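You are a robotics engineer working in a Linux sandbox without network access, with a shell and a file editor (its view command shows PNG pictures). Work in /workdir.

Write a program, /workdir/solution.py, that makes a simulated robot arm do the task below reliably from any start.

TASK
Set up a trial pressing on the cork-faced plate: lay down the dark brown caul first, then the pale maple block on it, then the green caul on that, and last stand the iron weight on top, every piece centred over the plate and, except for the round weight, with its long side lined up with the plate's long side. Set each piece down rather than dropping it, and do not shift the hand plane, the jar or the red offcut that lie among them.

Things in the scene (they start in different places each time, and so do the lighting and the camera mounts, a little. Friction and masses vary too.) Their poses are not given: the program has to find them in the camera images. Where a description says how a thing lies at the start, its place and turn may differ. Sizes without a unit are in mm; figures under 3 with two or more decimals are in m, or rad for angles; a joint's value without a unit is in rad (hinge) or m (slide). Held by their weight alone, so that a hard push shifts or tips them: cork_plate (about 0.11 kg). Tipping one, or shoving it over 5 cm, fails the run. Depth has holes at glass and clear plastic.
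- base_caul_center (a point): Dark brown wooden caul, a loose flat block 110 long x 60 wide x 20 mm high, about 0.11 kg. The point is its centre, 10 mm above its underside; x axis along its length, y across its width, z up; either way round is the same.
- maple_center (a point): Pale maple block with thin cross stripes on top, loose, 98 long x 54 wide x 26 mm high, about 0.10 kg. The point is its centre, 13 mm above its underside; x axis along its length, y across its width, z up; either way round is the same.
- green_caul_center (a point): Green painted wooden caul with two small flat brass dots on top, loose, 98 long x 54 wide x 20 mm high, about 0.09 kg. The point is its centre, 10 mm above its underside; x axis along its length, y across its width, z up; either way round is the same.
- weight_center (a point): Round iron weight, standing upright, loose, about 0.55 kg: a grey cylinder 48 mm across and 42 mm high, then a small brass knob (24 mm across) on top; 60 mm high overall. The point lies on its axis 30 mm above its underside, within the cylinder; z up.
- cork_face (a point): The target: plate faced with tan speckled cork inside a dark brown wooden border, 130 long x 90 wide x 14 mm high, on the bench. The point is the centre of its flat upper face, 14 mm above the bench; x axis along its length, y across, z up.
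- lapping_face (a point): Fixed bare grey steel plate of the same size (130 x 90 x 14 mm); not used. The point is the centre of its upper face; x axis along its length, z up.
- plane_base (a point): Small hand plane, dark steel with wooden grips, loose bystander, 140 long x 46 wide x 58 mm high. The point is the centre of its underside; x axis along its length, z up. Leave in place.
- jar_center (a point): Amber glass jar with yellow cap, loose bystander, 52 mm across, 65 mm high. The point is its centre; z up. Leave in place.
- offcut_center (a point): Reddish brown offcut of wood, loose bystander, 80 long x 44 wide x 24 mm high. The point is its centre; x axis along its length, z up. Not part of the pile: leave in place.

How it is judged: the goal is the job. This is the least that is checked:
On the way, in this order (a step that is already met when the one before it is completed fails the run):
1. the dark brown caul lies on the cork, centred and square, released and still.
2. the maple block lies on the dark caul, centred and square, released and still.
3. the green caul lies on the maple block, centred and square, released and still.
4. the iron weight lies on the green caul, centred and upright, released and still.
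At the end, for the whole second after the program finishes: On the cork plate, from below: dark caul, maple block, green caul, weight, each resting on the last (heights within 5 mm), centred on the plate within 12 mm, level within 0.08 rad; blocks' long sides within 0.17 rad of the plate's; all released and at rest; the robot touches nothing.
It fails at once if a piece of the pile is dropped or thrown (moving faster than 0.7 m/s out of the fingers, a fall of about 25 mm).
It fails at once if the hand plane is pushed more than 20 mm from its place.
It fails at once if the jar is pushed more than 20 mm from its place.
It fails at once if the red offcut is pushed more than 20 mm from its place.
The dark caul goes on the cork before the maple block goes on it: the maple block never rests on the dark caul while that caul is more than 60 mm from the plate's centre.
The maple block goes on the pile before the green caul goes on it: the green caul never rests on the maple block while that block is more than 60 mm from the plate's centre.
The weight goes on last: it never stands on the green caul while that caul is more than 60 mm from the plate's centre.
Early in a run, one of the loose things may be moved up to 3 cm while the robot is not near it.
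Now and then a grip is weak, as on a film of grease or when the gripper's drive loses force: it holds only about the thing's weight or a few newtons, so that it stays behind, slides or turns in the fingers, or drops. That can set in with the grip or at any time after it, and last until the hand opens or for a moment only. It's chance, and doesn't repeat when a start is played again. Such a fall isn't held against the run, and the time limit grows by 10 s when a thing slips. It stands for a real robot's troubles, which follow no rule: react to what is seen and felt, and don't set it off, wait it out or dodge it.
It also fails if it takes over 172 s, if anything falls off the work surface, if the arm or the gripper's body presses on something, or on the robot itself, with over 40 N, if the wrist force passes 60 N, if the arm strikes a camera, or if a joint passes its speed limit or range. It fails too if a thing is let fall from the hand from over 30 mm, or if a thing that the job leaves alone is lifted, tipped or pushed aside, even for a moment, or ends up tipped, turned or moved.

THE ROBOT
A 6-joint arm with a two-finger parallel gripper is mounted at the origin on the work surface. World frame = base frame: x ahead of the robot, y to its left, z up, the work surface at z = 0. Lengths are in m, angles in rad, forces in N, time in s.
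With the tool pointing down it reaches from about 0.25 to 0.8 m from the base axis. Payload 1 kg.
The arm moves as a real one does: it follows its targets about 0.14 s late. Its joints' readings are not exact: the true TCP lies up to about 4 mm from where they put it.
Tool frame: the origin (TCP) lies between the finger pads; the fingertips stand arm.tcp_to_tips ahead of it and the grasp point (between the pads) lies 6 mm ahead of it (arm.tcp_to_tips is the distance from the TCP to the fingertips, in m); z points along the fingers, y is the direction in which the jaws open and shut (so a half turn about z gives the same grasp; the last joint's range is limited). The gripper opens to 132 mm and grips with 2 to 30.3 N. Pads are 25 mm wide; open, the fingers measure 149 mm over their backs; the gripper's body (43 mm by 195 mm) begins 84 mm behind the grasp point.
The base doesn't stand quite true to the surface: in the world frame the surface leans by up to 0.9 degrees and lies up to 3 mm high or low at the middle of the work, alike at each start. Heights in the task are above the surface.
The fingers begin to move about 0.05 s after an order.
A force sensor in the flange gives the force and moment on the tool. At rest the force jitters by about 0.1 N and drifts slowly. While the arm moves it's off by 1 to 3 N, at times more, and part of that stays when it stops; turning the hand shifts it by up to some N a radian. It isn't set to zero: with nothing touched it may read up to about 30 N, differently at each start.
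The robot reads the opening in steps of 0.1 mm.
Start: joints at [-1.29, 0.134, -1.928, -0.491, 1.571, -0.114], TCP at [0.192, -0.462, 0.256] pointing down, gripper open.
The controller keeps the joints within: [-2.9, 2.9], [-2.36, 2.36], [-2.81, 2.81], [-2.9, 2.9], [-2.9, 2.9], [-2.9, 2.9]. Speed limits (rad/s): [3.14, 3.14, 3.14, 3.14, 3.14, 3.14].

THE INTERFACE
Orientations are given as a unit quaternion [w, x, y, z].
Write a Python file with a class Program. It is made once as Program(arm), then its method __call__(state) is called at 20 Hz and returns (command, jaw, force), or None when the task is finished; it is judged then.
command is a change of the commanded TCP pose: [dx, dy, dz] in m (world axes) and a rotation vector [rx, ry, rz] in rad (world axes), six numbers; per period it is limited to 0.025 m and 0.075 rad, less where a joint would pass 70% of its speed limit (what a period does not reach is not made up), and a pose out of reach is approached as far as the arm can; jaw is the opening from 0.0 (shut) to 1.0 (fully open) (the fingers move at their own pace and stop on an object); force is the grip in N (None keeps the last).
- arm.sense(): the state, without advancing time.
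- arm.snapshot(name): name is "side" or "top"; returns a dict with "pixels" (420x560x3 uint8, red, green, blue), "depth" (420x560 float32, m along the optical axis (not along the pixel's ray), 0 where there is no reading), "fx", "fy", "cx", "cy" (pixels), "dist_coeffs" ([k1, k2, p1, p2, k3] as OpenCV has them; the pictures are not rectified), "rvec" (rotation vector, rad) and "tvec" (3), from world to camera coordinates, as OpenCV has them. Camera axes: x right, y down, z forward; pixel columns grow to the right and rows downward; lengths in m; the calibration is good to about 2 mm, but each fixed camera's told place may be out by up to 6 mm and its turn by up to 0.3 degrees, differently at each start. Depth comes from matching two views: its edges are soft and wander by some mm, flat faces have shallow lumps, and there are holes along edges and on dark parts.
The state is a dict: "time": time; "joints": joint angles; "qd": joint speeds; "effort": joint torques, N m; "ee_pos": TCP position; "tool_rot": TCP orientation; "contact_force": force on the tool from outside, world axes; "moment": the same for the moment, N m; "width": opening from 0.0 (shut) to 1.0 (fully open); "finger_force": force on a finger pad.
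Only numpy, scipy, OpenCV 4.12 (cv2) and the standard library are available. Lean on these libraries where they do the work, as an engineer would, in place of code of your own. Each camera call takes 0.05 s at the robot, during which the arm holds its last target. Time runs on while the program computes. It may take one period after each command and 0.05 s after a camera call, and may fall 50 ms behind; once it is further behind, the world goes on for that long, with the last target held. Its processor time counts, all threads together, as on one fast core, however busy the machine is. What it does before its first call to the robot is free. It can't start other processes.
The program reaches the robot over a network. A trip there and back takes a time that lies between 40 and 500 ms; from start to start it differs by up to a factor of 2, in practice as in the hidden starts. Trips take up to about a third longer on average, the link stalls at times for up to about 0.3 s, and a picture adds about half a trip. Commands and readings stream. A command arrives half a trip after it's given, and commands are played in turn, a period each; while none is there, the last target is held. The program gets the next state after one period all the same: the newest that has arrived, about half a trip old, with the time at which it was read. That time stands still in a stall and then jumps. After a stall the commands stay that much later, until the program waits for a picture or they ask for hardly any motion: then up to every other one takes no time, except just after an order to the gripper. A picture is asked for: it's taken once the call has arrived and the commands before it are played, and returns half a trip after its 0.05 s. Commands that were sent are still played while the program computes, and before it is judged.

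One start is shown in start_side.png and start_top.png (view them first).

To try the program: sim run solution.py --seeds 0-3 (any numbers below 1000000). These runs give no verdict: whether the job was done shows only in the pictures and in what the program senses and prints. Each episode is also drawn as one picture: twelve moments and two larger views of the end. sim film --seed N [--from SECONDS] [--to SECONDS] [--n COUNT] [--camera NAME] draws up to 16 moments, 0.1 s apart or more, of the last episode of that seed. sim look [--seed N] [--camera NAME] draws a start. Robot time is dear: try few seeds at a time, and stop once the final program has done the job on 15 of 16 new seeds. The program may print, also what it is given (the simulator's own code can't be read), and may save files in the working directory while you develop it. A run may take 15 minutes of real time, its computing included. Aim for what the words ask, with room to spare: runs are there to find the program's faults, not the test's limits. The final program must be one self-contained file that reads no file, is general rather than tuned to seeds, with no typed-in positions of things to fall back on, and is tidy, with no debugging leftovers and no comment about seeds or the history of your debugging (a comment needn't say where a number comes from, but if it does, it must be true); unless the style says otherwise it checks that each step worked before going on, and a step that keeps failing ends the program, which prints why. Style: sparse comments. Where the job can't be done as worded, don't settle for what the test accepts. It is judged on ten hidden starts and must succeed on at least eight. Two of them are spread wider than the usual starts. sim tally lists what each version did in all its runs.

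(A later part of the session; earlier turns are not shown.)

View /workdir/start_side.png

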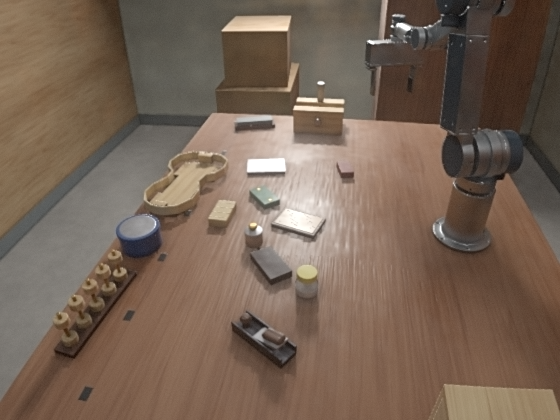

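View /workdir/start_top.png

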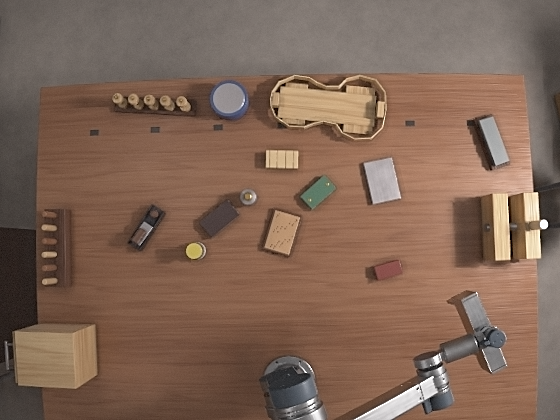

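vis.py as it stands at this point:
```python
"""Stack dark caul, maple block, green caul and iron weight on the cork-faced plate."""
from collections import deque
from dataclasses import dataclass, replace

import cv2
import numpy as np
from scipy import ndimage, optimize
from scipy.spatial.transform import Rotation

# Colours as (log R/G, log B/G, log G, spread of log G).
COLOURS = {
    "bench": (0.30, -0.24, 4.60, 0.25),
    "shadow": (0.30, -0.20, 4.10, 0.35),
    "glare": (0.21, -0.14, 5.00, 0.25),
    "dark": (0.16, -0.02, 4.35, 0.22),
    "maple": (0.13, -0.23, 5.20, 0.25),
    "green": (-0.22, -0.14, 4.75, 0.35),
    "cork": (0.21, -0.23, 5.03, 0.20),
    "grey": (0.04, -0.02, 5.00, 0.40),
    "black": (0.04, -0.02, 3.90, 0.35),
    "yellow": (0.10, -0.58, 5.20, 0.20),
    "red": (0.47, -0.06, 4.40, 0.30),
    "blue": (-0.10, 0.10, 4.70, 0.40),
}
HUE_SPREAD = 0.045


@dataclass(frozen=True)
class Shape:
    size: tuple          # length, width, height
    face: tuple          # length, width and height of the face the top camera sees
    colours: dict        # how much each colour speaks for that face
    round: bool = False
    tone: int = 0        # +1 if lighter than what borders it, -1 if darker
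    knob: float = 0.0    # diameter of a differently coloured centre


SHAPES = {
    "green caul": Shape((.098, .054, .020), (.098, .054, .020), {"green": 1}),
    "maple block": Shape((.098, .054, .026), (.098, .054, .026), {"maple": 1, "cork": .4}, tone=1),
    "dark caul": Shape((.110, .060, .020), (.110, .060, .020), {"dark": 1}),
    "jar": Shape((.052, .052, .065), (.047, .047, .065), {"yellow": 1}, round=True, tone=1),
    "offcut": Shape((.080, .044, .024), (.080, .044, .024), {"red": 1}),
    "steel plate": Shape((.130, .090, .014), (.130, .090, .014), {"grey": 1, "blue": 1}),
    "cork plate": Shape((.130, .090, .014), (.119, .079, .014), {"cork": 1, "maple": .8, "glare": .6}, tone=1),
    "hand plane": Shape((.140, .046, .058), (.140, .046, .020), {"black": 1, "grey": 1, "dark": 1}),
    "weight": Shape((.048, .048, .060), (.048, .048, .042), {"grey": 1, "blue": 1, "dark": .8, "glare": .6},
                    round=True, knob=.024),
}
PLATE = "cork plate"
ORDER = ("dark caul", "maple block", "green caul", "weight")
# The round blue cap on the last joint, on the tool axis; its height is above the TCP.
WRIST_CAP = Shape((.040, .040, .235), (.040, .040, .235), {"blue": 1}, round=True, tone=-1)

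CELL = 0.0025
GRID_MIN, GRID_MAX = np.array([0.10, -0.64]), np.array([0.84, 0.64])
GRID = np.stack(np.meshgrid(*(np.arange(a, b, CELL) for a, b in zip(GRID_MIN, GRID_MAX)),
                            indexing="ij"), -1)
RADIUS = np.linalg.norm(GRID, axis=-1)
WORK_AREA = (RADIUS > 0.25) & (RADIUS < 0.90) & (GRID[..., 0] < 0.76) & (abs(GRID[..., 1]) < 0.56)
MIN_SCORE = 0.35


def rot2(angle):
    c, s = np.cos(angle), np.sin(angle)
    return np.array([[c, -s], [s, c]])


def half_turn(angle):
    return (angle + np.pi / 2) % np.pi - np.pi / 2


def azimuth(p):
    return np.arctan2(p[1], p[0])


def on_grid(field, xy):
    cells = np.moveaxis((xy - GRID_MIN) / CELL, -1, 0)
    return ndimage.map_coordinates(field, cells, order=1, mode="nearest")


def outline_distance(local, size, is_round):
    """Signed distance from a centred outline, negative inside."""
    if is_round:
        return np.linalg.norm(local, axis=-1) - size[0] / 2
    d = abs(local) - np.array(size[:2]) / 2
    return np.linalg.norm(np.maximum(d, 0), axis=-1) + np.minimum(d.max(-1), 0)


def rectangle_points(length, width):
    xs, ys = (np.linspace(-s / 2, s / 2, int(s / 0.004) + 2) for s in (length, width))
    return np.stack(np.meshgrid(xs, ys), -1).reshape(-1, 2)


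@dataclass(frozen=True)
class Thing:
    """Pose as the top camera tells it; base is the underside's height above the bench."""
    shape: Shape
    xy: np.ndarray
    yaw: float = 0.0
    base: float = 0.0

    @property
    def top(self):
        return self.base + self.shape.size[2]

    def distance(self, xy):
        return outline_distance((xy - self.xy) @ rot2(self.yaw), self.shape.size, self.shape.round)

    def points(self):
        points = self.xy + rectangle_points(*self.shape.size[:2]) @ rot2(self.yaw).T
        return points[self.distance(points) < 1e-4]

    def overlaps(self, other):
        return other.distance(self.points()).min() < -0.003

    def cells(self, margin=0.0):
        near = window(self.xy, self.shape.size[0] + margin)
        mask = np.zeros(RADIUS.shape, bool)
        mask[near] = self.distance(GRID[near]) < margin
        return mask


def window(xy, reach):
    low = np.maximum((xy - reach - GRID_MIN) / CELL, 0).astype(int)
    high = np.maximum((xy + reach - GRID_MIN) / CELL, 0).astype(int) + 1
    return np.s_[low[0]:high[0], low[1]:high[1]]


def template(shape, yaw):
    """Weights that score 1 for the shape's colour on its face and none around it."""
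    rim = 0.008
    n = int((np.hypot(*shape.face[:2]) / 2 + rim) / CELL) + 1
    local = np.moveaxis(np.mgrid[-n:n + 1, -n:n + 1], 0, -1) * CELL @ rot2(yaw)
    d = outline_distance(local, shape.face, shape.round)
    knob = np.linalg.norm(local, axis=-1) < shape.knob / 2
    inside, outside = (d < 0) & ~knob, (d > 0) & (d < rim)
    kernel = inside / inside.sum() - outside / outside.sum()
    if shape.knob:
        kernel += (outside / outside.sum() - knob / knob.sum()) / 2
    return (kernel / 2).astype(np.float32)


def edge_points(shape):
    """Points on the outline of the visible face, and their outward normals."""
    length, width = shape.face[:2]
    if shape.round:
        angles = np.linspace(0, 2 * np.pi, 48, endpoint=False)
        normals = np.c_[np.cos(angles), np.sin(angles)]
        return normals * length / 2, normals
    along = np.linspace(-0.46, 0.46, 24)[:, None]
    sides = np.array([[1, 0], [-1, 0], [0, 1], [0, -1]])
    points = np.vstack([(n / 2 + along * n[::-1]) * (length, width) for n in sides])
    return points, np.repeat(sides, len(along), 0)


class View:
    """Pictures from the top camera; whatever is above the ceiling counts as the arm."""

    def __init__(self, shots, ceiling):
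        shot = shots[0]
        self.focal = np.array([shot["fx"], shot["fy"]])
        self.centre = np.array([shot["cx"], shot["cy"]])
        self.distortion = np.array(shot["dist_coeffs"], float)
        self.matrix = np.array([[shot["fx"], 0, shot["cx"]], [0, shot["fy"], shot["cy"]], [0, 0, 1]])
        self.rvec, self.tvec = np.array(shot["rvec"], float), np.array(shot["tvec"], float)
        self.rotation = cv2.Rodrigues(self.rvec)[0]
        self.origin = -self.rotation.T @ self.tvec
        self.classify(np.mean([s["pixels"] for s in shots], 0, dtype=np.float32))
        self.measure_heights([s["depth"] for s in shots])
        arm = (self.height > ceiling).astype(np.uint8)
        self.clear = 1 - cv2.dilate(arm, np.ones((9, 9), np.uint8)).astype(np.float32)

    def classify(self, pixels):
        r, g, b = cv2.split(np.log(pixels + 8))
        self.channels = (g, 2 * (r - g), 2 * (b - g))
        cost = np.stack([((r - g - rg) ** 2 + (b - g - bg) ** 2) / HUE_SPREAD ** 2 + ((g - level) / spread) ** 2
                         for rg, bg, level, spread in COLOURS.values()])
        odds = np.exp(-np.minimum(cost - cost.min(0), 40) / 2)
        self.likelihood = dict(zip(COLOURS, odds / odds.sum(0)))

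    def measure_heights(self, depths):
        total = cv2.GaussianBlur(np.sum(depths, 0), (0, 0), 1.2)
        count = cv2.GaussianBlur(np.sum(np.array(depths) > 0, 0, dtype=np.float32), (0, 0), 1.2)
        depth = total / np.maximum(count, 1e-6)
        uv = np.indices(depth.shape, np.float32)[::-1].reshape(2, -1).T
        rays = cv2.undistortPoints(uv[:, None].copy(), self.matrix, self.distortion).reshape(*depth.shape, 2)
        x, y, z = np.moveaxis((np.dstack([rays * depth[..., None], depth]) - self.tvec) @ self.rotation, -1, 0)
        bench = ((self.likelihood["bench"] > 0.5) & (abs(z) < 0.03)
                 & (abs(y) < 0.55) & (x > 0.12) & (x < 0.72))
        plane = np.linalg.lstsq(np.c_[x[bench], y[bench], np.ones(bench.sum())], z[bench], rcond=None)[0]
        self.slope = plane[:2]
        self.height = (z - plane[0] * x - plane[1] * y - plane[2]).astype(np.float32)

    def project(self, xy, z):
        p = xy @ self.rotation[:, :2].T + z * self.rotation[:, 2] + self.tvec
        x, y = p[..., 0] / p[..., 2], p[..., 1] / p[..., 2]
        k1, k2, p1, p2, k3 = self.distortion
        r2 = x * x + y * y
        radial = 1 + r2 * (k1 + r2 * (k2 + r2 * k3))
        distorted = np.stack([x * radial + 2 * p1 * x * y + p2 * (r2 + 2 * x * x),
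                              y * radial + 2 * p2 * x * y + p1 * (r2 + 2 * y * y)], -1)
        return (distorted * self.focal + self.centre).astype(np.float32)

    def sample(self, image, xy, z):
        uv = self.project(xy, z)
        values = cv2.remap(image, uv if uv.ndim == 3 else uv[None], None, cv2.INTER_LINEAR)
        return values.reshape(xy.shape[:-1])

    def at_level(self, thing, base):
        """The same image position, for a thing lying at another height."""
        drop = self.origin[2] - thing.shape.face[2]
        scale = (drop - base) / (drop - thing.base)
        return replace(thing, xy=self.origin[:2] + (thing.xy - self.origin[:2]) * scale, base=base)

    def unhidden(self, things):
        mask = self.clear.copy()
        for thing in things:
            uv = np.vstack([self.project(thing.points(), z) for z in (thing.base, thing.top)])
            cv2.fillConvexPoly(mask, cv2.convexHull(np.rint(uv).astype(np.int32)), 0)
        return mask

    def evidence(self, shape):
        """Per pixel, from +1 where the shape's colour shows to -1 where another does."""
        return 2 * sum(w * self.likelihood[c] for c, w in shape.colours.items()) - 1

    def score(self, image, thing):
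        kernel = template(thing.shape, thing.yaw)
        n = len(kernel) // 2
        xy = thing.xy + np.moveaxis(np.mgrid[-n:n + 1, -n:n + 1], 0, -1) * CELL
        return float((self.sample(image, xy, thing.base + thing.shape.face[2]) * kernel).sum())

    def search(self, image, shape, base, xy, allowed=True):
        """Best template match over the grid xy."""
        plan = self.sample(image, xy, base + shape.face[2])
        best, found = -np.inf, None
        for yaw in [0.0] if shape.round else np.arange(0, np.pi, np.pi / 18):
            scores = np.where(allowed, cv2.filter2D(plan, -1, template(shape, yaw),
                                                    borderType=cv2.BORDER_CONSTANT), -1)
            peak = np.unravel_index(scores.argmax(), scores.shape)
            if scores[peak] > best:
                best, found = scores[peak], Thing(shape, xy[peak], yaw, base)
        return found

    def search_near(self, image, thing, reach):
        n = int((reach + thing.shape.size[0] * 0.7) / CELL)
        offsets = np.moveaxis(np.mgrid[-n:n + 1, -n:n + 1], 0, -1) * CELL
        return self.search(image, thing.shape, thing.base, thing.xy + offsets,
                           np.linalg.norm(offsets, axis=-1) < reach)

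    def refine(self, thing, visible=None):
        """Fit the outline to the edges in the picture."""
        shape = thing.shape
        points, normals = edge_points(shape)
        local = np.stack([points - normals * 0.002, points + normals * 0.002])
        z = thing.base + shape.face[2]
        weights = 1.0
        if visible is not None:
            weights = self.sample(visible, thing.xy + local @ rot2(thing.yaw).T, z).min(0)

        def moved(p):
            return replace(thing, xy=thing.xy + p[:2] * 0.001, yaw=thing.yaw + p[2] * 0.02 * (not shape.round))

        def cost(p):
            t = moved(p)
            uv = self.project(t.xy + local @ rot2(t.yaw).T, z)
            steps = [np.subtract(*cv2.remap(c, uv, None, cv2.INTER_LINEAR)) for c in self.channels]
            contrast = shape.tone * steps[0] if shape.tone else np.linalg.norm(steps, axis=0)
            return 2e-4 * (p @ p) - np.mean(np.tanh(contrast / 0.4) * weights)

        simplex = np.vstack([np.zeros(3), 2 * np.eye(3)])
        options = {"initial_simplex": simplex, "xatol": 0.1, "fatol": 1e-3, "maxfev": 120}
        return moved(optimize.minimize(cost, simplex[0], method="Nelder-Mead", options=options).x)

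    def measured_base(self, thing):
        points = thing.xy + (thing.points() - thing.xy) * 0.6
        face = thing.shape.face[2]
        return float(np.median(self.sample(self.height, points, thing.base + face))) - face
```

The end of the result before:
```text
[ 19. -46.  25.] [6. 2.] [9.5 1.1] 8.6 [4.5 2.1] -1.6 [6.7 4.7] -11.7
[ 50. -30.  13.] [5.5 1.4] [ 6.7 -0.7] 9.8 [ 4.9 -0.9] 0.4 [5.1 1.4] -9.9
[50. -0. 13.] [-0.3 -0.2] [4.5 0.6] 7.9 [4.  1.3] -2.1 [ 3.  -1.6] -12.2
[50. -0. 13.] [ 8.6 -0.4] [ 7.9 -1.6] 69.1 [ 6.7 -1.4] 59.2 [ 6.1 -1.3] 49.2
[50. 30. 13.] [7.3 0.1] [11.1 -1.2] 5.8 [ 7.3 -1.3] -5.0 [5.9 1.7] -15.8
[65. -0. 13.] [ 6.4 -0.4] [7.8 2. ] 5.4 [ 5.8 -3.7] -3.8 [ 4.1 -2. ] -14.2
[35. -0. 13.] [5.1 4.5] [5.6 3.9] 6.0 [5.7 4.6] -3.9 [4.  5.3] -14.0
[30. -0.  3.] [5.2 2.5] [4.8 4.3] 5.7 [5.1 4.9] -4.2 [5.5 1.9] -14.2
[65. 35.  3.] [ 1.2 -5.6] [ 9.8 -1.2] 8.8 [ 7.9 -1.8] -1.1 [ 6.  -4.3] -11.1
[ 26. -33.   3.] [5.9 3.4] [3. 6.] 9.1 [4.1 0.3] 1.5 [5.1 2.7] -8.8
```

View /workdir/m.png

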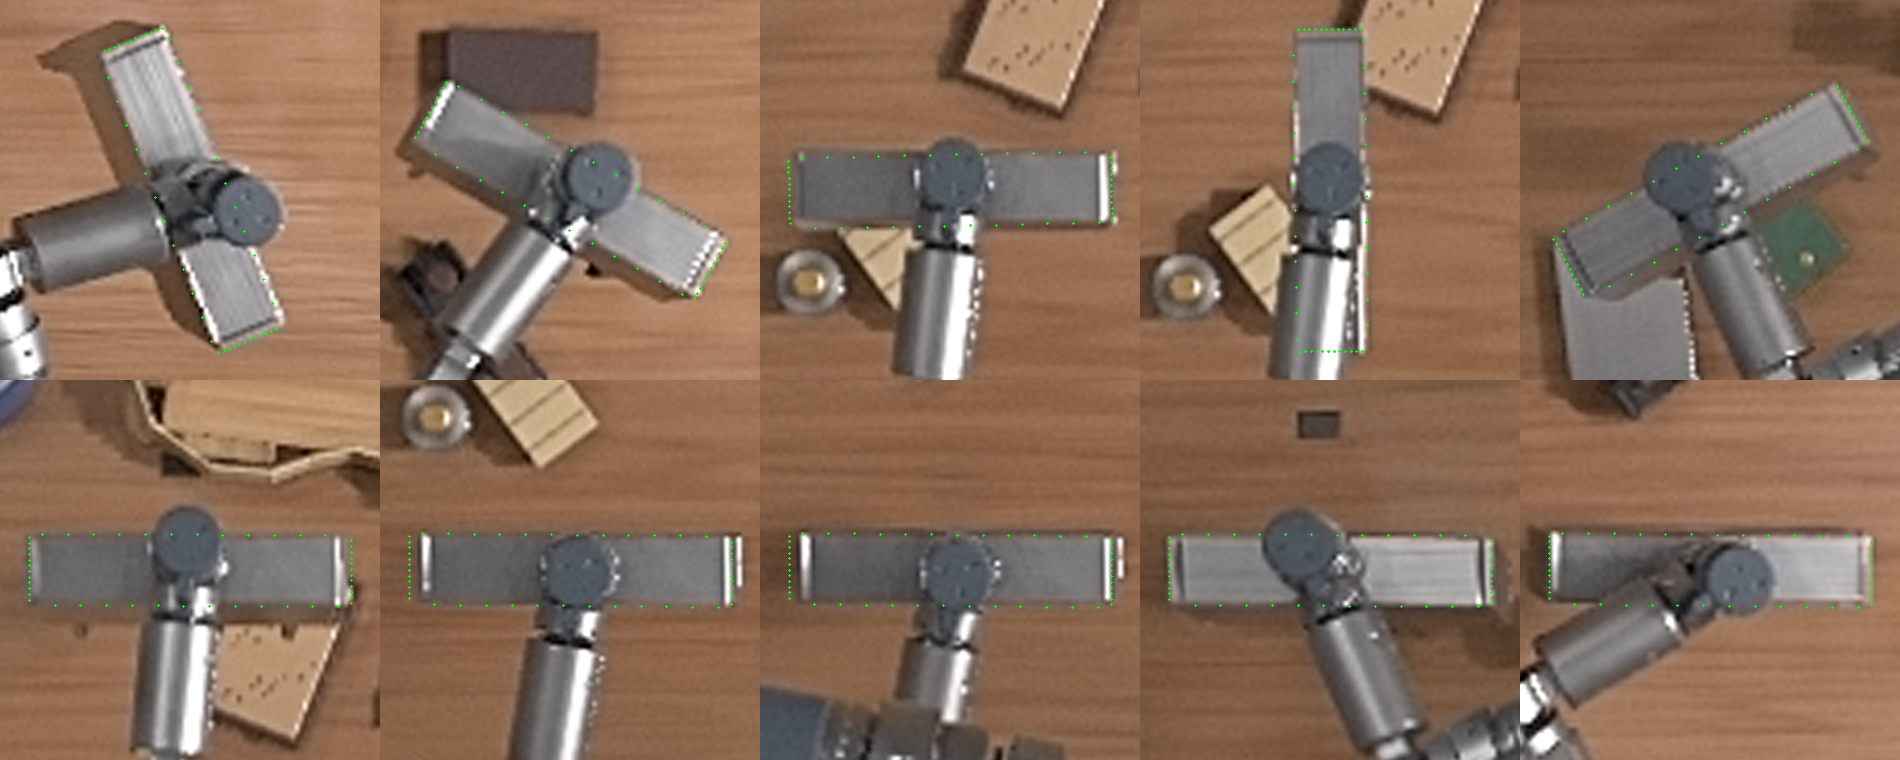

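```bash
cd /workdir; cat > t4.py <<'E'
import pickle,glob,time
from vis import *
np.set_printoptions(precision=1,suppress=True,linewidth=200)
log,shots=pickle.load(open(sorted(glob.glob('data/q_*'))[-1],'rb'));C=[];O=[]
for st,top,side in shots:
    v=View([top],.2);p=st['ee_pos'];z=p[2]+.235
    t=v.search_near(v.evidence(WRIST_CAP),Thing(WRIST_CAP,p[:2],0,p[2]),.04)
    off=np.moveaxis(np.mgrid[-70:71,-70:71],0,-1)*.0005;r=np.linalg.norm(off,axis=-1)
    F=np.dstack([v.sample(c,t.xy+off,z) for c in v.channels]);o=[(t.xy-p[:2])*1000]
    for w,R in (((8,3,3),.019),((12,4,4),.019),((8,2,2),.020),((8,2,2),.018)):
        s=np.exp(-(((F-np.median(F[r<.011],0))*w)**2).sum(-1)/2).astype(np.float32)
        k=(np.sign(R-r)*np.exp(-((r-R)/.005)**2))[15:-15,15:-15].astype(np.float32)
        m=cv2.matchTemplate(s,k,cv2.TM_CCOEFF);i=np.unravel_index(m.argmax(),m.shape)
        o.append((t.xy+(np.array(i)-15)*.0005-p[:2])*1000)
        if len(o)==2: C.append((s[::-1,::-1]*255).astype(np.uint8))
    print((p*100).round(),*o);O.append(o)
print(np.mean(O,0).ravel(),np.std(O,0).ravel())
cv2.imwrite('m.png',np.hstack(C))
E
python3 t4.py
```

View /workdir/m.png

```text
[ 19. -46.  25.] [5. 5.] [ 5.  -2.5] [ 6.  -2.5] [2.5 0. ] [ 5. -2.]
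[ 50. -30.  13.] [0.  2.5] [ 6.  -2.5] [ 6.5 -3. ] [ 7.  -3.5] [ 6.  -1.5]
[50. -0. 13.] [2.5 0. ] [ 6.5 -0.5] [ 6.5 -0.5] [ 8.  -0.5] [ 6.5 -0.5]
[50. -0. 13.] [7.5 0. ] [ 8.5 -0.5] [ 8.5 -0.5] [ 8.  -0.5] [ 9.5 -0.5]
[50. 30. 13.] [ 2.5 -2.5] [ 8.  -2.5] [ 8.  -2.5] [ 9. -3.] [ 8. -2.]
[65. -0. 13.] [ 2.5 -2.5] [ 6.5 -3. ] [ 6.  -3.5] [ 8.5 -1.5] [ 6.5 -2.5]
[35. -0. 13.] [5. 0.] [7. 0.] [7. 0.] [8.5 0.5] [6.5 0. ]
[30. -0.  3.] [5. 0.] [6.5 1. ] [7. 1.] [9.5 3.5] [6. 1.]
[65. 35.  3.] [ 2.5 -5. ] [ 8.5 -3.5] [ 9.  -3.5] [ 5.  -3.5] [ 8. -4.]
[ 26. -33.   3.] [5.  2.5] [ 5.  -0.5] [ 4.5 -1. ] [3. 0.] [5.5 0. ]
[ 3.7  0.   6.7 -1.5  6.9 -1.6  6.9 -0.9  6.7 -1.2] [2.  2.7 1.2 1.4 1.3 1.5 2.4 2.  1.3 1.4]
```

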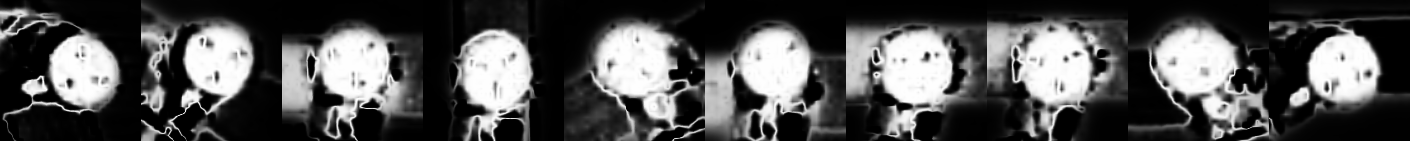

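```bash
cd /workdir; python3 - <<'E'
s=open('vis.py').read()
s=s.replace("from collections import deque\n","").replace("from scipy import ndimage, optimize\n","from scipy import ndimage, optimize, sparse\nfrom scipy.sparse.csgraph import dijkstra\n")
s=s.replace('(.040, .040, .235), (.040, .040, .235), {"blue": 1}, round=True, tone=-1','(.037, .037, .235), (.037, .037, .235), {"blue": 1}, round=True')
s=s.replace("MIN_SCORE = 0.35\n",'''MIN_SCORE = 0.35

PERIOD = 0.05
OPENING = 0.132
FINGER = (0.025, 0.0085)
BODY, BODY_ABOVE_TIPS = (0.043, 0.195), 0.095
TRAVEL_SPEEDS = np.array([0.35, 0.35, 0.16, 1.1])
CARRY_SPEEDS = np.array([0.20, 0.20, 0.10, 0.8])
CARRY_CLEARANCE = 0.022
MAX_TRIES = 4


class GiveUp(Exception):
    pass


class Slipped(Exception):
    pass
''')
s+='''
    def find_wrist(self, tcp):
        """Where this camera sees the tool axis, or None."""
        image = self.evidence(WRIST_CAP)
        cap = self.search_near(image, Thing(WRIST_CAP, tcp[:2], base=tcp[2]), 0.03)
        if self.score(image, cap) < MIN_SCORE:
            return None
        step, play = 0.0005, 15
        offsets = square(70) * step
        r, radius = np.linalg.norm(offsets, axis=-1), WRIST_CAP.size[0] / 2
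        patch = np.dstack([self.sample(c, cap.xy + offsets, cap.top) for c in self.channels])
        unlike = (patch - np.median(patch[r < 0.6 * radius], 0)) * (10, 3, 3)
        alike = np.exp(-(unlike ** 2).sum(-1) / 2).astype(np.float32)
        ring = (np.sign(radius - r) * np.exp(-((r - radius) / 0.005) ** 2)).astype(np.float32)
        match = cv2.matchTemplate(alike, ring[play:-play, play:-play], cv2.TM_CCOEFF)
        return cap.xy + (np.array(np.unravel_index(match.argmax(), match.shape)) - play) * step


@dataclass(frozen=True)
class Grasp:
    xy: np.ndarray
    yaw: float
    width: float
    gap: float           # between each open pad and the piece
    tips: float          # fingertips above the piece's underside


class Scene:
    """What lies where on the bench, and the plans that follow from it."""

    def __init__(self):
        self.things = {}
        self.clutter = np.zeros(RADIUS.shape, np.float32)

    def others(self, name):
        return [thing for other, thing in self.things.items() if other != name]

    def lying_on(self, name):
        below = self.things[name]
        return [other for other, thing in self.things.items()
                if other != name and thing.base > below.base + 0.004 and thing.overlaps(below)]

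    def survey(self, view):
        """Locate everything from a picture with the arm out of the way."""
        known = sorted(self.things, key=lambda name: -self.things[name].base)
        found = []
        for name in SHAPES:
            if name not in known and self.locate(view, name, found):
                found.append(self.things[name])
        for name in known:
            thing = self.things[name]
            hidden = view.sample(view.clear, thing.points(), thing.top).mean() < 0.85
            if hidden or self.lying_on(name):
                self.track(view, name)
            else:
                self.locate(view, name, [])
        rest = view.sample(view.height * view.clear, GRID, 0.03)
        for thing in self.things.values():
            rest[thing.cells(0.012 + 0.3 * thing.top)] = 0
        rest = ndimage.grey_opening(rest, size=3)
        self.clutter = np.where(rest > 0.015, rest, 0)

    def locate(self, view, name, taken):
        shape, before = SHAPES[name], self.things.pop(name, None)
        image = np.where(view.unhidden(taken) > 0, view.evidence(shape), -1)
        thing = before and view.search_near(image, before, 0.045)
        if not thing or view.score(image, thing) < 0.5:
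            thing = view.search(image, shape, before.base if before else 0.0, GRID, WORK_AREA)
        if view.score(image, thing) < MIN_SCORE:
            return False
        if name in ORDER:
            thing = view.at_level(thing, self.support(view.at_level(thing, view.measured_base(thing))))
        self.things[name] = view.refine(thing)
        return True

    def support(self, piece):
        """Height of what a piece rests on, given its roughly measured height."""
        under = [t for t in self.things.values() if t.top < piece.base + 0.013 and piece.overlaps(t)]
        if not under:
            return 0.0
        highest = max(under, key=lambda t: t.top)
        if highest.distance(piece.xy) < 0:
            return highest.top
        return float(np.clip(piece.base, 0, highest.top))

    def track(self, view, name, covers=()):
        """Keep a partly hidden thing's pose unless another fits clearly better; True if it moved."""
        before = self.things[name]
        visible = view.unhidden([*covers, *(self.things[n] for n in self.lying_on(name))])
        image = view.evidence(before.shape) * visible
        thing = view.search_near(image, before, 0.045)
        if view.score(image, thing) < max(view.score(image, before) + 0.12, MIN_SCORE):
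            return False
        thing = view.refine(thing, visible)
        if np.linalg.norm(thing.xy - before.xy) < 0.005 and abs(half_turn(thing.yaw - before.yaw)) < 0.1:
            return False
        self.things[name] = thing
        return True

    def goal(self, name):
        plate = self.things[PLATE]
        base = plate.top + sum(SHAPES[n].size[2] for n in ORDER[:ORDER.index(name)])
        return Thing(SHAPES[name], plate.xy, plate.yaw, base)

    def in_place(self, name, tolerance):
        piece, goal = self.things[name], self.goal(name)
        square_on = piece.shape.round or abs(half_turn(piece.yaw - goal.yaw)) < 13 * tolerance
        return square_on and np.linalg.norm(piece.xy - goal.xy) < tolerance and abs(piece.base - goal.base) < 0.004

    def heights(self, without):
        heights = self.clutter.copy()
        for thing in self.others(without):
            heights = np.maximum(heights, thing.cells(CELL / 2) * np.float32(thing.top))
        return heights

    def free_spot(self, name):
        piece = self.things[name]
        free = (room_around(self.heights(name) > 0) > 0.09) & WORK_AREA & (RADIUS > 0.36) & (RADIUS < 0.68)
        if not free.any():
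            raise GiveUp(f"no room to put the {name} aside")
        spots = GRID[free]
        return replace(piece, xy=spots[np.linalg.norm(spots - piece.xy, axis=1).argmin()], base=0.0)

    def plan_grasp(self, name):
        """The grasp with most room for the fingers, preferably across the middle."""
        piece, heights = self.things[name], self.heights(name)
        length, width = piece.shape.size[:2]
        if piece.shape.round:
            levels = (0.010, 0.022)
            options = [(azimuth(piece.xy) + turn, width, 0.0, 0.0005 * abs(turn))
                       for turn in np.radians(np.arange(-90, 90, 10))]
        else:
            levels = (0.005, 0.010)
            options = [(piece.yaw, width, shift, 0.15 * abs(shift)) for shift in np.arange(-4, 5) * 0.006]
            options.append((piece.yaw + np.pi / 2, length, 0.0, 0.003))
        finger, body = rectangle_points(*FINGER), rectangle_points(*BODY)
        plans = []
        for rank, tips in enumerate(levels):
            finger_room = room_around(heights > piece.base + tips - 0.003)
            body_room = room_around(heights > piece.base + tips + BODY_ABOVE_TIPS - 0.012)
            for yaw, span, shift, penalty in options:
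                axes = rot2(yaw).T
                xy = piece.xy + shift * axes[0]
                for gap in (0.010, 0.008, 0.006, 0.0045):
                    side = (0, span / 2 + gap + FINGER[1] / 2)
                    room = min(gap, on_grid(finger_room, xy + np.vstack([finger + side, finger - side]) @ axes).min(),
                               on_grid(body_room, xy + body @ axes).min())
                    if room > 0.002:
                        plans.append((room - penalty - 0.003 * rank, Grasp(xy, yaw, span, gap, tips)))
        if not plans:
            raise GiveUp(f"no room for the fingers around the {name}")
        return max(plans, key=lambda plan: plan[0])[1]

    def plan_carry(self, name, start, end):
        """A low route round other things: points, and the underside's height at each."""
        reach = max(np.hypot(*SHAPES[name].size[:2]) / 2, 0.04)
        heights = self.heights(name)
        n = int((reach + 0.03) / CELL)
        disc = cv2.getStructuringElement(cv2.MORPH_ELLIPSE, (2 * n + 1, 2 * n + 1))
        below = cv2.dilate(heights, disc)
        above_something = np.clip(1.3 - room_around(heights > 0) / reach, 0, 1)
        cost = 1 + below / 0.04 + 6 * above_something + 100 * ((RADIUS < 0.32) | (RADIUS > 0.76))
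        route = cheapest_route(cost, start, end)
        along = np.r_[0, np.cumsum(np.linalg.norm(np.diff(route, axis=0), axis=1))]
        ramps = on_grid(below, route) - 0.6 * abs(along[:, None] - along)
        return route, ramps.max(1) + CARRY_CLEARANCE


def room_around(blocked):
    return cv2.distanceTransform((~blocked).astype(np.uint8), cv2.DIST_L2, cv2.DIST_MASK_PRECISE) * CELL


def cheapest_route(cost, start, end):
    cost, nodes = cost[::6, ::6], GRID[::6, ::6].reshape(-1, 2)
    index = np.arange(cost.size).reshape(cost.shape)
    pairs = [(index[:-1], index[1:]), (index[:, :-1], index[:, 1:]),
             (index[:-1, :-1], index[1:, 1:]), (index[:-1, 1:], index[1:, :-1])]
    a, b = (np.concatenate([pair[k].ravel() for pair in pairs]) for k in (0, 1))
    weights = np.linalg.norm(nodes[a] - nodes[b], axis=1) * (cost.flat[a] + cost.flat[b])
    first, last = (np.linalg.norm(nodes - p, axis=1).argmin() for p in (start, end))
    graph = sparse.csr_matrix((weights, (a, b)), shape=(cost.size, cost.size))
    towards = dijkstra(graph, directed=False, indices=last, return_predecessors=True)[1]
    path = [first]
    while path[-1] != last:
        path.append(towards[path[-1]])
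    route = np.vstack([[start] * 5, nodes[path[1:-1]], [end] * 5])
    return ndimage.gaussian_filter1d(route, 1.5, axis=0, mode="nearest", radius=4)


def pointing_down(yaw):
    return Rotation.from_euler("xz", [np.pi, yaw])


def wrist_yaw(yaw, near, xy):
    """The equivalent of a jaw direction closest to `near` that the last joint reaches at xy."""
    options = near + half_turn(yaw - near) + np.pi * np.array([0, -1, 1])
    return min((y for y in options if abs(y - azimuth(xy)) < 2.4), key=lambda y: abs(y - near))


class Program:
    """Every action is a generator that yields one command per period."""

    def __init__(self, arm):
        self.arm = arm
        self.scene = Scene()
        self.state = self.pose = self.attitude = None
        self.fresh = True
        self.jaw, self.force = 1.0, 15.0
        self.held_width = None
        self.sightings = []      # (TCP position, the camera's error there)
        self.touches = []        # (position, height of the bench there)
        self.slope = np.zeros(2)
        self.steps = self.run()

    def __call__(self, state):
        self.fresh = self.state is None or state["time"] > self.state["time"]
        self.state = state
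        try:
            command = next(self.steps, None)
        except GiveUp as reason:
            print(f"Stopped: {reason}.")
            return None
        return None if command is None else (command, self.jaw, self.force)

    # Motion. A pose is the TCP's (x, y, z, yaw) with the tool pointing down.

    def measured(self):
        attitude = Rotation.from_quat(self.state["tool_rot"], scalar_first=True)
        return np.r_[self.state["ee_pos"], azimuth(attitude.apply([1, 0, 0]))], attitude

    def resync(self):
        pose, self.attitude = self.measured()
        if self.pose is not None:
            pose[3] = self.pose[3] + half_turn(pose[3] - self.pose[3])
        self.pose = pose

    def step(self, pose):
        if self.held_width is not None and abs(self.width() - self.held_width) > 0.005:
            raise Slipped
        attitude = pointing_down(pose[3])
        command = np.r_[pose[:3] - self.pose[:3], (attitude * self.attitude.inv()).as_rotvec()]
        self.pose, self.attitude = np.array(pose), attitude
        yield command

    def hold(self, seconds):
        until = self.state["time"] + seconds
        while self.state["time"] < until:
            yield from self.step(self.pose)

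    def settle(self):
        """Wait for the arm to stop, then take its measured pose as the commanded one."""
        began = self.state["time"]
        yield from self.hold(0.3)
        while self.state["time"] < began + 2.0:
            there = np.linalg.norm(self.state["ee_pos"] - self.pose[:3]) < 0.002
            if np.abs(self.state["qd"]).max() < 0.015 and (there or self.state["time"] > began + 1.0):
                break
            yield from self.step(self.pose)
        self.resync()

    def follow(self, poses, speeds=TRAVEL_SPEEDS):
        poses = np.vstack([self.pose, *poses])
        times = np.r_[0, np.cumsum(np.linalg.norm(np.diff(poses, axis=0) / speeds, axis=1) + 1e-6)]
        ticks = np.arange(-3, times[-1] / PERIOD + 4) * PERIOD
        path = np.stack([np.interp(ticks, times, column) for column in poses.T], 1)
        for pose in ndimage.uniform_filter1d(path, 7, axis=0, mode="nearest")[1:]:
            yield from self.step(pose)

    def move(self, poses, speeds=TRAVEL_SPEEDS):
        yield from self.follow(poses, speeds)
        yield from self.settle()

    def at_height(self, z):
        return np.r_[self.pose[:2], z, self.pose[3]]

    def travel(self, xy, yaw, z=0.0):
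        """Rise clear of everything, then swing round the base to xy."""
        clear = max([0.07] + [t.top for t in self.scene.things.values()]) + 0.035 + self.arm.tcp_to_tips
        x, y, height, turn = self.at_height(max(clear, self.pose[2]))
        polar = np.linspace([np.hypot(x, y), azimuth((x, y)), height, turn],
                            [np.hypot(*xy), azimuth(xy), max(z, clear), yaw], 20)
        r, angle = polar[:, 0], polar[:, 1]
        yield from self.move(np.c_[r * np.cos(angle), r * np.sin(angle), polar[:, 2:]])

    def lower(self, stages, limit):
        """Descend through (height, speed) stages; the TCP height at contact, or None."""
        unloaded = []
        for _ in range(3):
            unloaded.append(self.state["contact_force"][2])
            yield from self.step(self.pose)
        heights = [self.pose[2]]
        for z, speed in stages:
            while heights[-1] > z:
                heights.append(max(z, heights[-1] - speed * PERIOD))
        heights += heights[-1:] * 8
        while heights:
            if self.state["contact_force"][2] - np.mean(unloaded) > limit:
                contact = self.state["ee_pos"][2]
                yield from self.step(self.at_height(min(contact + 0.0003, self.pose[2] + 0.02)))
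                return contact
            yield from self.step(self.at_height(heights.pop(0)) if self.fresh else self.pose)
        return None

    def width(self):
        return self.state["width"] * OPENING

    def set_jaw(self, opening):
        """Order the fingers and wait until they have arrived or stopped on something."""
        self.jaw = float(np.clip(opening / OPENING, 0, 1))
        began = self.state["time"]
        while abs(self.width() - self.jaw * OPENING) > 0.001 and self.state["time"] < began + 3.0:
            before = self.width()
            yield from self.hold(0.12)
            if abs(self.width() - before) < 0.0003 and self.state["time"] > began + 0.7:
                break

    # Relating the camera to the robot.

    def to_robot(self, xy):
        places, errors = (np.array(column) for column in zip(*self.sightings))
        spread = np.linalg.norm(errors - np.median(errors, 0), axis=1)
        weights = 1 / (0.15 ** 2 + ((places - xy) ** 2).sum(1)) / (1 + (spread / 0.005) ** 4)
        return xy - np.average(errors, 0, weights)

    def tcp_height(self, xy, tips):
        """TCP height that puts the fingertips `tips` above the bench."""
        place, z = min(self.touches or [(np.array([0.5, 0.0]), 0.0)], key=lambda t: np.linalg.norm(t[0] - xy))
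        return z + self.slope @ (xy - place) + tips + self.arm.tcp_to_tips

    def take_view(self, count):
        tcp = np.array(self.state["ee_pos"])
        view = View([self.arm.snapshot("top") for _ in range(count)], tcp[2] + 0.06)
        seen = view.find_wrist(tcp)
        if seen is not None:
            self.sightings.append((tcp[:2], seen - tcp[:2]))
        return view

    def glance(self, held=None):
        """Check the scene with the hand over it; the names of the things that have moved."""
        view = self.take_view(1)
        moved = [name for name in list(self.scene.things)
                 if self.scene.track(view, name, [held] if held else [])]
        yield from self.hold(PERIOD)
        return moved

    def look(self):
        """Survey the bench, from further parking places if something is not in sight."""
        for attempt, angle in enumerate((np.clip(azimuth(self.pose), -0.5, 0.5), -1.0, 1.0)):
            if attempt or self.scene.things:
                yield from self.travel(rot2(angle) @ (0.30, 0), angle, 0.21)
            view = self.take_view(2)
            self.scene.survey(view)
            self.slope = view.slope
            yield from self.hold(PERIOD)
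            missing = [name for name in (PLATE, *ORDER) if name not in self.scene.things]
            if self.sightings and not missing:
                return
        raise GiveUp(f"cannot see the {missing[0]} in a pose it can be used in" if missing
                     else "cannot find the wrist in the picture")

    # The job.

    def pick(self, name):
        """Close the fingers on a piece; the grasp, or None if it has to be looked for again."""
        grasp = self.scene.plan_grasp(name)
        self.jaw = (grasp.width + 2 * grasp.gap) / OPENING
        yaw = wrist_yaw(grasp.yaw, azimuth(grasp.xy), grasp.xy)
        yield from self.travel(self.to_robot(grasp.xy), yaw)
        piece = self.scene.things[name]
        moved = yield from self.glance()
        if name in moved or any(self.scene.things[n].distance(piece.xy) < 0.09 for n in moved):
            print(f"Something moved near the {name}; looking again.")
            return None

        xy = self.to_robot(grasp.xy)
        rim = self.tcp_height(xy, piece.base + piece.shape.face[2] + (0.006 if self.touches else 0.010))
        yield from self.move([np.r_[xy, self.pose[2], yaw], np.r_[xy, rim, yaw]])
        floor = self.tcp_height(xy, piece.base)
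        if piece.base == 0 and all(np.linalg.norm(place - xy) > 0.2 for place, _ in self.touches):
            doubt = 0.005 if self.touches else 0.007
            contact = yield from self.lower([(floor + doubt, 0.014), (floor - 0.012, 0.003)], 3.5)
            if contact is None or contact > floor + 0.010:
                print(f"The fingers did not find the bench beside the {name}.")
                return None
            self.touches.append((xy, contact - self.arm.tcp_to_tips))
            yield from self.move([np.r_[xy, contact + grasp.tips, yaw]])
        elif (yield from self.lower([(floor + grasp.tips, 0.014)], 5.0)) is not None:
            print(f"The fingers met something beside the {name}.")
            return None

        self.force = 22.0 if piece.shape.round else 13.0
        yield from self.set_jaw(0.0)
        if abs(self.width() - grasp.width) > 0.005:
            print(f"The fingers closed to {self.width() * 1000:.0f} mm on the {name}.")
            yield from self.set_jaw(max(self.width(), grasp.width) + grasp.gap)
            return None
        self.held_width = self.width()
        return replace(grasp, yaw=yaw)

    def carry(self, name, piece, grasp, target):
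        """Bring the held piece just above its target."""
        yaw = grasp.yaw + (azimuth(target.xy) - azimuth(piece.xy) if piece.shape.round else target.yaw - piece.yaw)
        yaw = wrist_yaw(yaw, grasp.yaw, target.xy)
        end = target.xy + rot2(yaw - grasp.yaw) @ (grasp.xy - piece.xy)
        route, heights = self.scene.plan_carry(name, grasp.xy, end)
        route = [self.to_robot(xy) for xy in route]
        heights = [self.tcp_height(xy, h + grasp.tips) for xy, h in zip(route, heights)]
        heights[0] = max(heights[0], self.pose[2] + CARRY_CLEARANCE)
        turns = np.linspace(grasp.yaw, yaw, len(route))
        yield from self.move([self.at_height(heights[0]), np.c_[route, heights, turns]], CARRY_SPEEDS)
        return end

    def set_down(self, grasp, target, end):
        """Lower the held piece until it bears on its support, and let go."""
        xy = self.to_robot(end)
        rest = self.tcp_height(xy, target.base + grasp.tips)
        yield from self.move([np.r_[xy, self.pose[2:]], np.r_[xy, rest + CARRY_CLEARANCE, self.pose[3]]], CARRY_SPEEDS)
        felt = any(np.linalg.norm(place - xy) < 0.2 for place, _ in self.touches)
        # Pressing this hard also levels a piece that has turned in the fingers.
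        contact = yield from self.lower([(rest + (0.004 if felt else 0.007), 0.016), (rest - 0.009, 0.004)], 7.0)
        if contact is not None and not felt and abs(contact - rest) < 0.006:
            self.touches.append((xy, self.tcp_height(xy, 0) - self.arm.tcp_to_tips + contact - rest))
        yield from self.release(grasp)

    def release(self, grasp):
        yield from self.hold(0.15)
        self.held_width = None
        yield from self.set_jaw(grasp.width + 0.012)

    def recover(self, grasp, places):
        """After a slip, put down whatever still hangs in the fingers at the nearer known place."""
        self.held_width = None
        yield from self.move([self.at_height(self.pose[2] + 0.005)], CARRY_SPEEDS)
        yield from self.set_jaw(0.0)
        if self.width() < 0.010:
            return
        place = min(places, key=lambda p: np.linalg.norm(p.xy - self.pose[:2]))
        xy = self.to_robot(place.xy)
        if np.linalg.norm(xy - self.pose[:2]) > 0.01:
            high = self.tcp_height(xy, 0.14)
            yield from self.move([self.at_height(high), np.r_[xy, high, self.pose[3]]], CARRY_SPEEDS)
        yield from self.lower([(self.tcp_height(xy, place.base + grasp.tips), 0.012)], 5.0)
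        yield from self.release(grasp)

    def transfer(self, name, target_of):
        """One try at moving a piece; False if it was never gripped."""
        grasp = yield from self.pick(name)
        if grasp is None:
            return False
        piece = self.scene.things.pop(name)
        target = target_of()
        try:
            yield from self.glance(piece)
            target = target_of()
            end = yield from self.carry(name, piece, grasp, target)
            yield from self.glance(replace(target, base=target.base + CARRY_CLEARANCE))
            yield from self.set_down(grasp, target, end)
            self.scene.things[name] = target
        except Slipped:
            print(f"The {name} slipped.")
            yield from self.recover(grasp, (piece, target))
        return True

    def run(self):
        self.resync()
        scene, tries = self.scene, dict.fromkeys(ORDER, 0)
        while True:
            yield from self.look()
            # Only a fresh first placement is held to the tighter tolerance.
            name = next((n for n in ORDER
                         if not scene.in_place(n, 0.006 if tries[n] < 2 and not scene.lying_on(n) else 0.009)), None)
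            if name is None:
                print("The pile is complete.")
                return
            if tries[name] == MAX_TRIES:
                raise GiveUp(f"the {name} is still not in place after {MAX_TRIES} tries")
            in_the_way = scene.lying_on(name)
            if in_the_way:
                name = max(in_the_way, key=lambda n: scene.things[n].base)
                spot = scene.free_spot(name)
                yield from self.transfer(name, lambda: spot)
            else:
                yield from self.transfer(name, lambda: scene.goal(name))
            tries[name] += 1
'''
s=s.replace('''def on_grid(''','''def square(n):
    """Integer offsets out to n in both directions."""
    return np.moveaxis(np.mgrid[-n:n + 1, -n:n + 1], 0, -1)


def on_grid(''').replace("np.moveaxis(np.mgrid[-n:n + 1, -n:n + 1], 0, -1) * CELL","square(n) * CELL")
open('solution.py','w').write(s)
E
cat > dbg_tail.py <<'E'


import pickle as _pk, time as _tm
_Base = Program
np.set_printoptions(precision=1, suppress=True, linewidth=200)
class _Arm:
    def __init__(s, a, p): s.a=a; s.p=p; s.tcp_to_tips=a.tcp_to_tips
    def snapshot(s, n):
        r=s.a.snapshot(n); s.p.shots.append((s.p.state,{**r,'depth':r['depth'].astype(np.float16)})); return r
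class Program(_Base):
    def __init__(s, arm):
        s.shots=[]; s.log=[]; s.id=_tm.time_ns()%10**9; s.first=None; s.ev=[]
        super().__init__(_Arm(arm,s)); print('id',s.id)
    def P(s,*a): print(f"{s.state['time']:6.1f}",*a)
    def __call__(s, st):
        r=super().__call__(st)
        s.log.append((st['time'],*s.pose,*st['ee_pos'],*st['contact_force'],*st['moment'],st['width']*132,st['finger_force'],s.held_width or 0))
        if r is None:
            s.P('sightings',np.array([e for _,e in s.sightings]).mean(0)*1e3,np.array([e for _,e in s.sightings]).std(0)*1e3,len(s.sightings))
            _pk.dump((s.log,s.shots,s.arm.a.snapshot('side'),{n:(t.xy,t.yaw,t.base) for n,t in s.scene.things.items()}),open(f'data/r_{s.id}.pkl','wb'))
        return r
    def look(s):
        old=dict(s.scene.things)
        yield from super().look()
        T=s.scene.things; o=[]
        if s.first is None: s.first=dict(T); o.append(f'missing {set(SHAPES)-set(T)}')
        for n in ORDER:
            if n in T and T[n].base>0: o.append(f"{n[:5]} {(T[n].xy-T[PLATE].xy)@rot2(T[PLATE].yaw)*1e3} {half_turn(T[n].yaw-T[PLATE].yaw)*(n!='weight'):.3f} b{T[n].base*1e3:.0f}")
        for n in T:
            if n in old and np.linalg.norm(T[n].xy-old[n].xy)>.004 and T[n].base==0: o.append(f"SHIFT {n} {(T[n].xy-old[n].xy)*1e3}")
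        s.P('look',*o)
    def glance(s,*a):
        old=dict(s.scene.things); m=yield from super().glance(*a)
        if m: s.P('MOVED',[(n,(s.scene.things[n].xy-old[n].xy)*1e3) for n in m])
        return m
    def lower(s,stages,limit):
        i=len(s.log); c=yield from super().lower(stages,limit)
        s.ev.append(f"{None if c is None else round((c-stages[-1][0])*1e3,1)}"); return c
    def pick(s,name):
        g=yield from super().pick(name)
        if g: s.ev.append(f"{name[:5]} w{s.width()*1e3:.1f} gap{g.gap*1e3:.0f} tips{g.tips*1e3:.0f} sh{np.linalg.norm(g.xy-s.scene.things[name].xy)*1e3:.0f} t{s.state['time']:.1f}")
        return g
    def transfer(s,*a):
        r=yield from super().transfer(*a); s.P('  ',' | '.join(s.ev)); s.ev=[]; return r
    def recover(s,*a):
        s.P('SLIP at',s.state['ee_pos']*1e3,s.width()); yield from super().recover(*a)
E
cat > go.sh <<'E'
cat solution.py dbg_tail.py > dbg.py; sim run dbg.py --seeds $1
E
time sh go.sh 1-2
```

```text
seed 1: ran (89.01 s, 4.22 s of it while the program computed)
  peaks (forces smoothed over 0.04 s; joint_speed as a share of its limit): {'wrist_N': 15.12, 'joint_speed': 0.36}
  printed:
    id 871948601
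       1.6 look missing set()
      21.3    11.4 | dark  w60.1 gap10 tips5 sh0 t12.7 | 6.5
      24.5 look dark  [-3.2 -5. ] 0.003 b14 SHIFT offcut [-0.8 -5.3]
      45.1    13.5 | maple w54.1 gap10 tips5 sh0 t34.1 | 9.1
      48.2 look dark  [-3.2 -5. ] 0.003 b14 maple [-3.4 -0.3] -0.001 b34
      63.4    None | green w54.0 gap10 tips5 sh0 t55.0 | 9.6
      66.3 look dark  [-3.2 -5. ] 0.003 b14 maple [-3.4 -0.3] -0.001 b34 green [-1.5 -1.4] 0.008 b60
      84.6    None | weigh w47.2 gap10 tips10 sh0 t74.7 | 9.5
      87.3 look dark  [-3.2 -5. ] 0.003 b14 maple [-3.4 -0.3] -0.001 b34 green [-1.5 -1.4] 0.008 b60 weigh [-0.4 -2.2] 0.000 b80
    The pile is complete.
      87.3 sightings [-4.1  8.1] [1.7 1.6] 17
seed 2: ran (102.15 s, 5.07 s of it while the program computed)
  peaks (forces smoothed over 0.04 s; joint_speed as a share of its limit): {'wrist_N': 21.22, 'joint_speed': 0.37}
  printed:
    id 869949641
       1.5 look missing set()
       4.5 MOVED [('maple block', array([ 9.6, 27.2]))]
      21.4    11.0 | dark  w60.0 gap10 tips5 sh0 t12.1 | 8.2
      24.8 look dark  [ 0.1 -7.5] 0.005 b14
      37.8    None | dark  w60.0 gap10 tips5 sh0 t31.4 | 7.9
      41.3 look dark  [-0.3 -7.6] 0.001 b14
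      58.5    12.6 | maple w54.1 gap10 tips5 sh18 t50.0 | 9.5
      61.7 look dark  [-1.7 -1.3] 0.030 b14 maple [ 0.2 -1.2] -0.012 b34
      80.0    12.0 | green w54.0 gap10 tips5 sh0 t70.6 | 8.5
      83.6 look dark  [-1.7 -1.3] 0.030 b14 maple [ 0.2 -1.2] -0.012 b34 green [ 4.5 -1.2] 0.000 b60
      97.5    None | weigh w47.2 gap10 tips10 sh0 t91.1 | 22.0
     100.6 look dark  [-1.7 -1.3] 0.030 b14 maple [ 0.2 -1.2] -0.012 b34 green [ 4.5 -1.2] 0.000 b60 weigh [0.4 0.1] 0.000 b80
    The pile is complete.
     100.6 sightings [ 6.6 -1.5] [0.8 0.9] 21
seed 1 drawn, picture: /workdir/pics/film_34_1.png
seed 2 drawn, picture: /workdir/pics/film_34_2.png
2 run

real	0m55.851s
user	0m0.034s
sys	0m0.007s
```

View /workdir/pics/film_34_2.png

```bash
cd /workdir; cat > t5.py <<'E'
import pickle,sys
from solution import *
def tile(v,px,t,R,n=200):
    g=t.xy+square(n)*-R/n;z=t.base+t.shape.face[2]
    a=cv2.remap(px[...,::-1].copy(),v.project(g,z),None,cv2.INTER_CUBIC)
    for p in edge_points(t.shape)[0][::2]@rot2(t.yaw).T:
        u=tuple((n-p[::-1]/R*n).round().astype(int));cv2.circle(a,u,1,(0,255,0),-1)
    return a
rows=[]
for i in sys.argv[1:]:
    log,shots,side,T=pickle.load(open(f'data/r_{i}.pkl','rb'));sc=Scene();r=[]
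    pairs=[(a,b) for a,b in zip(shots,shots[1:]) if a[0]['time']==b[0]['time']]
    for a,b in pairs:
        v=View([{**s,'depth':s['depth'].astype(np.float32)} for s in (a[1],b[1])],a[0]['ee_pos'][2]+.06);sc.survey(v)
        top=max([t for n,t in sc.things.items() if n in ORDER],key=lambda t:t.base)
        r.append(tile(v,a[1]['pixels'],top if top.base else sc.things['dark caul'],.085))
    rows.append(np.hstack(r[:5]))
cv2.imwrite('m.png',np.vstack(rows))
E
python3 t5.py 871948601 869949641
```

View /workdir/m.png

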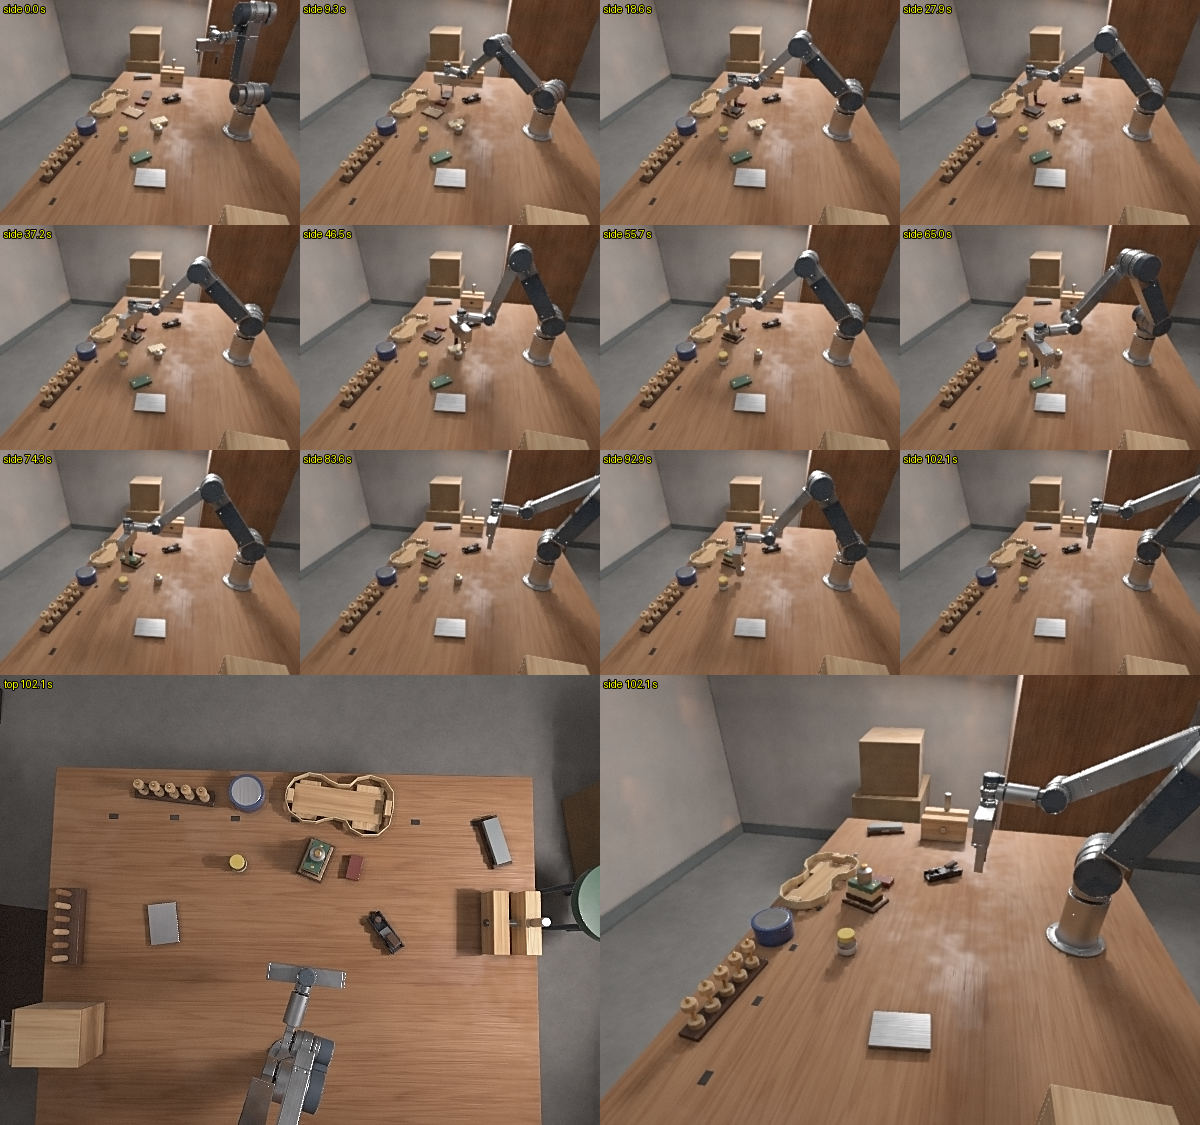

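```text
Traceback (most recent call last):
  File "/workdir/t5.py", line 16, in <module>
    r.append(tile(v,a[1]['pixels'],top if top.base else sc.things['dark caul'],.085))
                                                        ~~~~~~~~~^^^^^^^^^^^^^
KeyError: 'dark caul'
```

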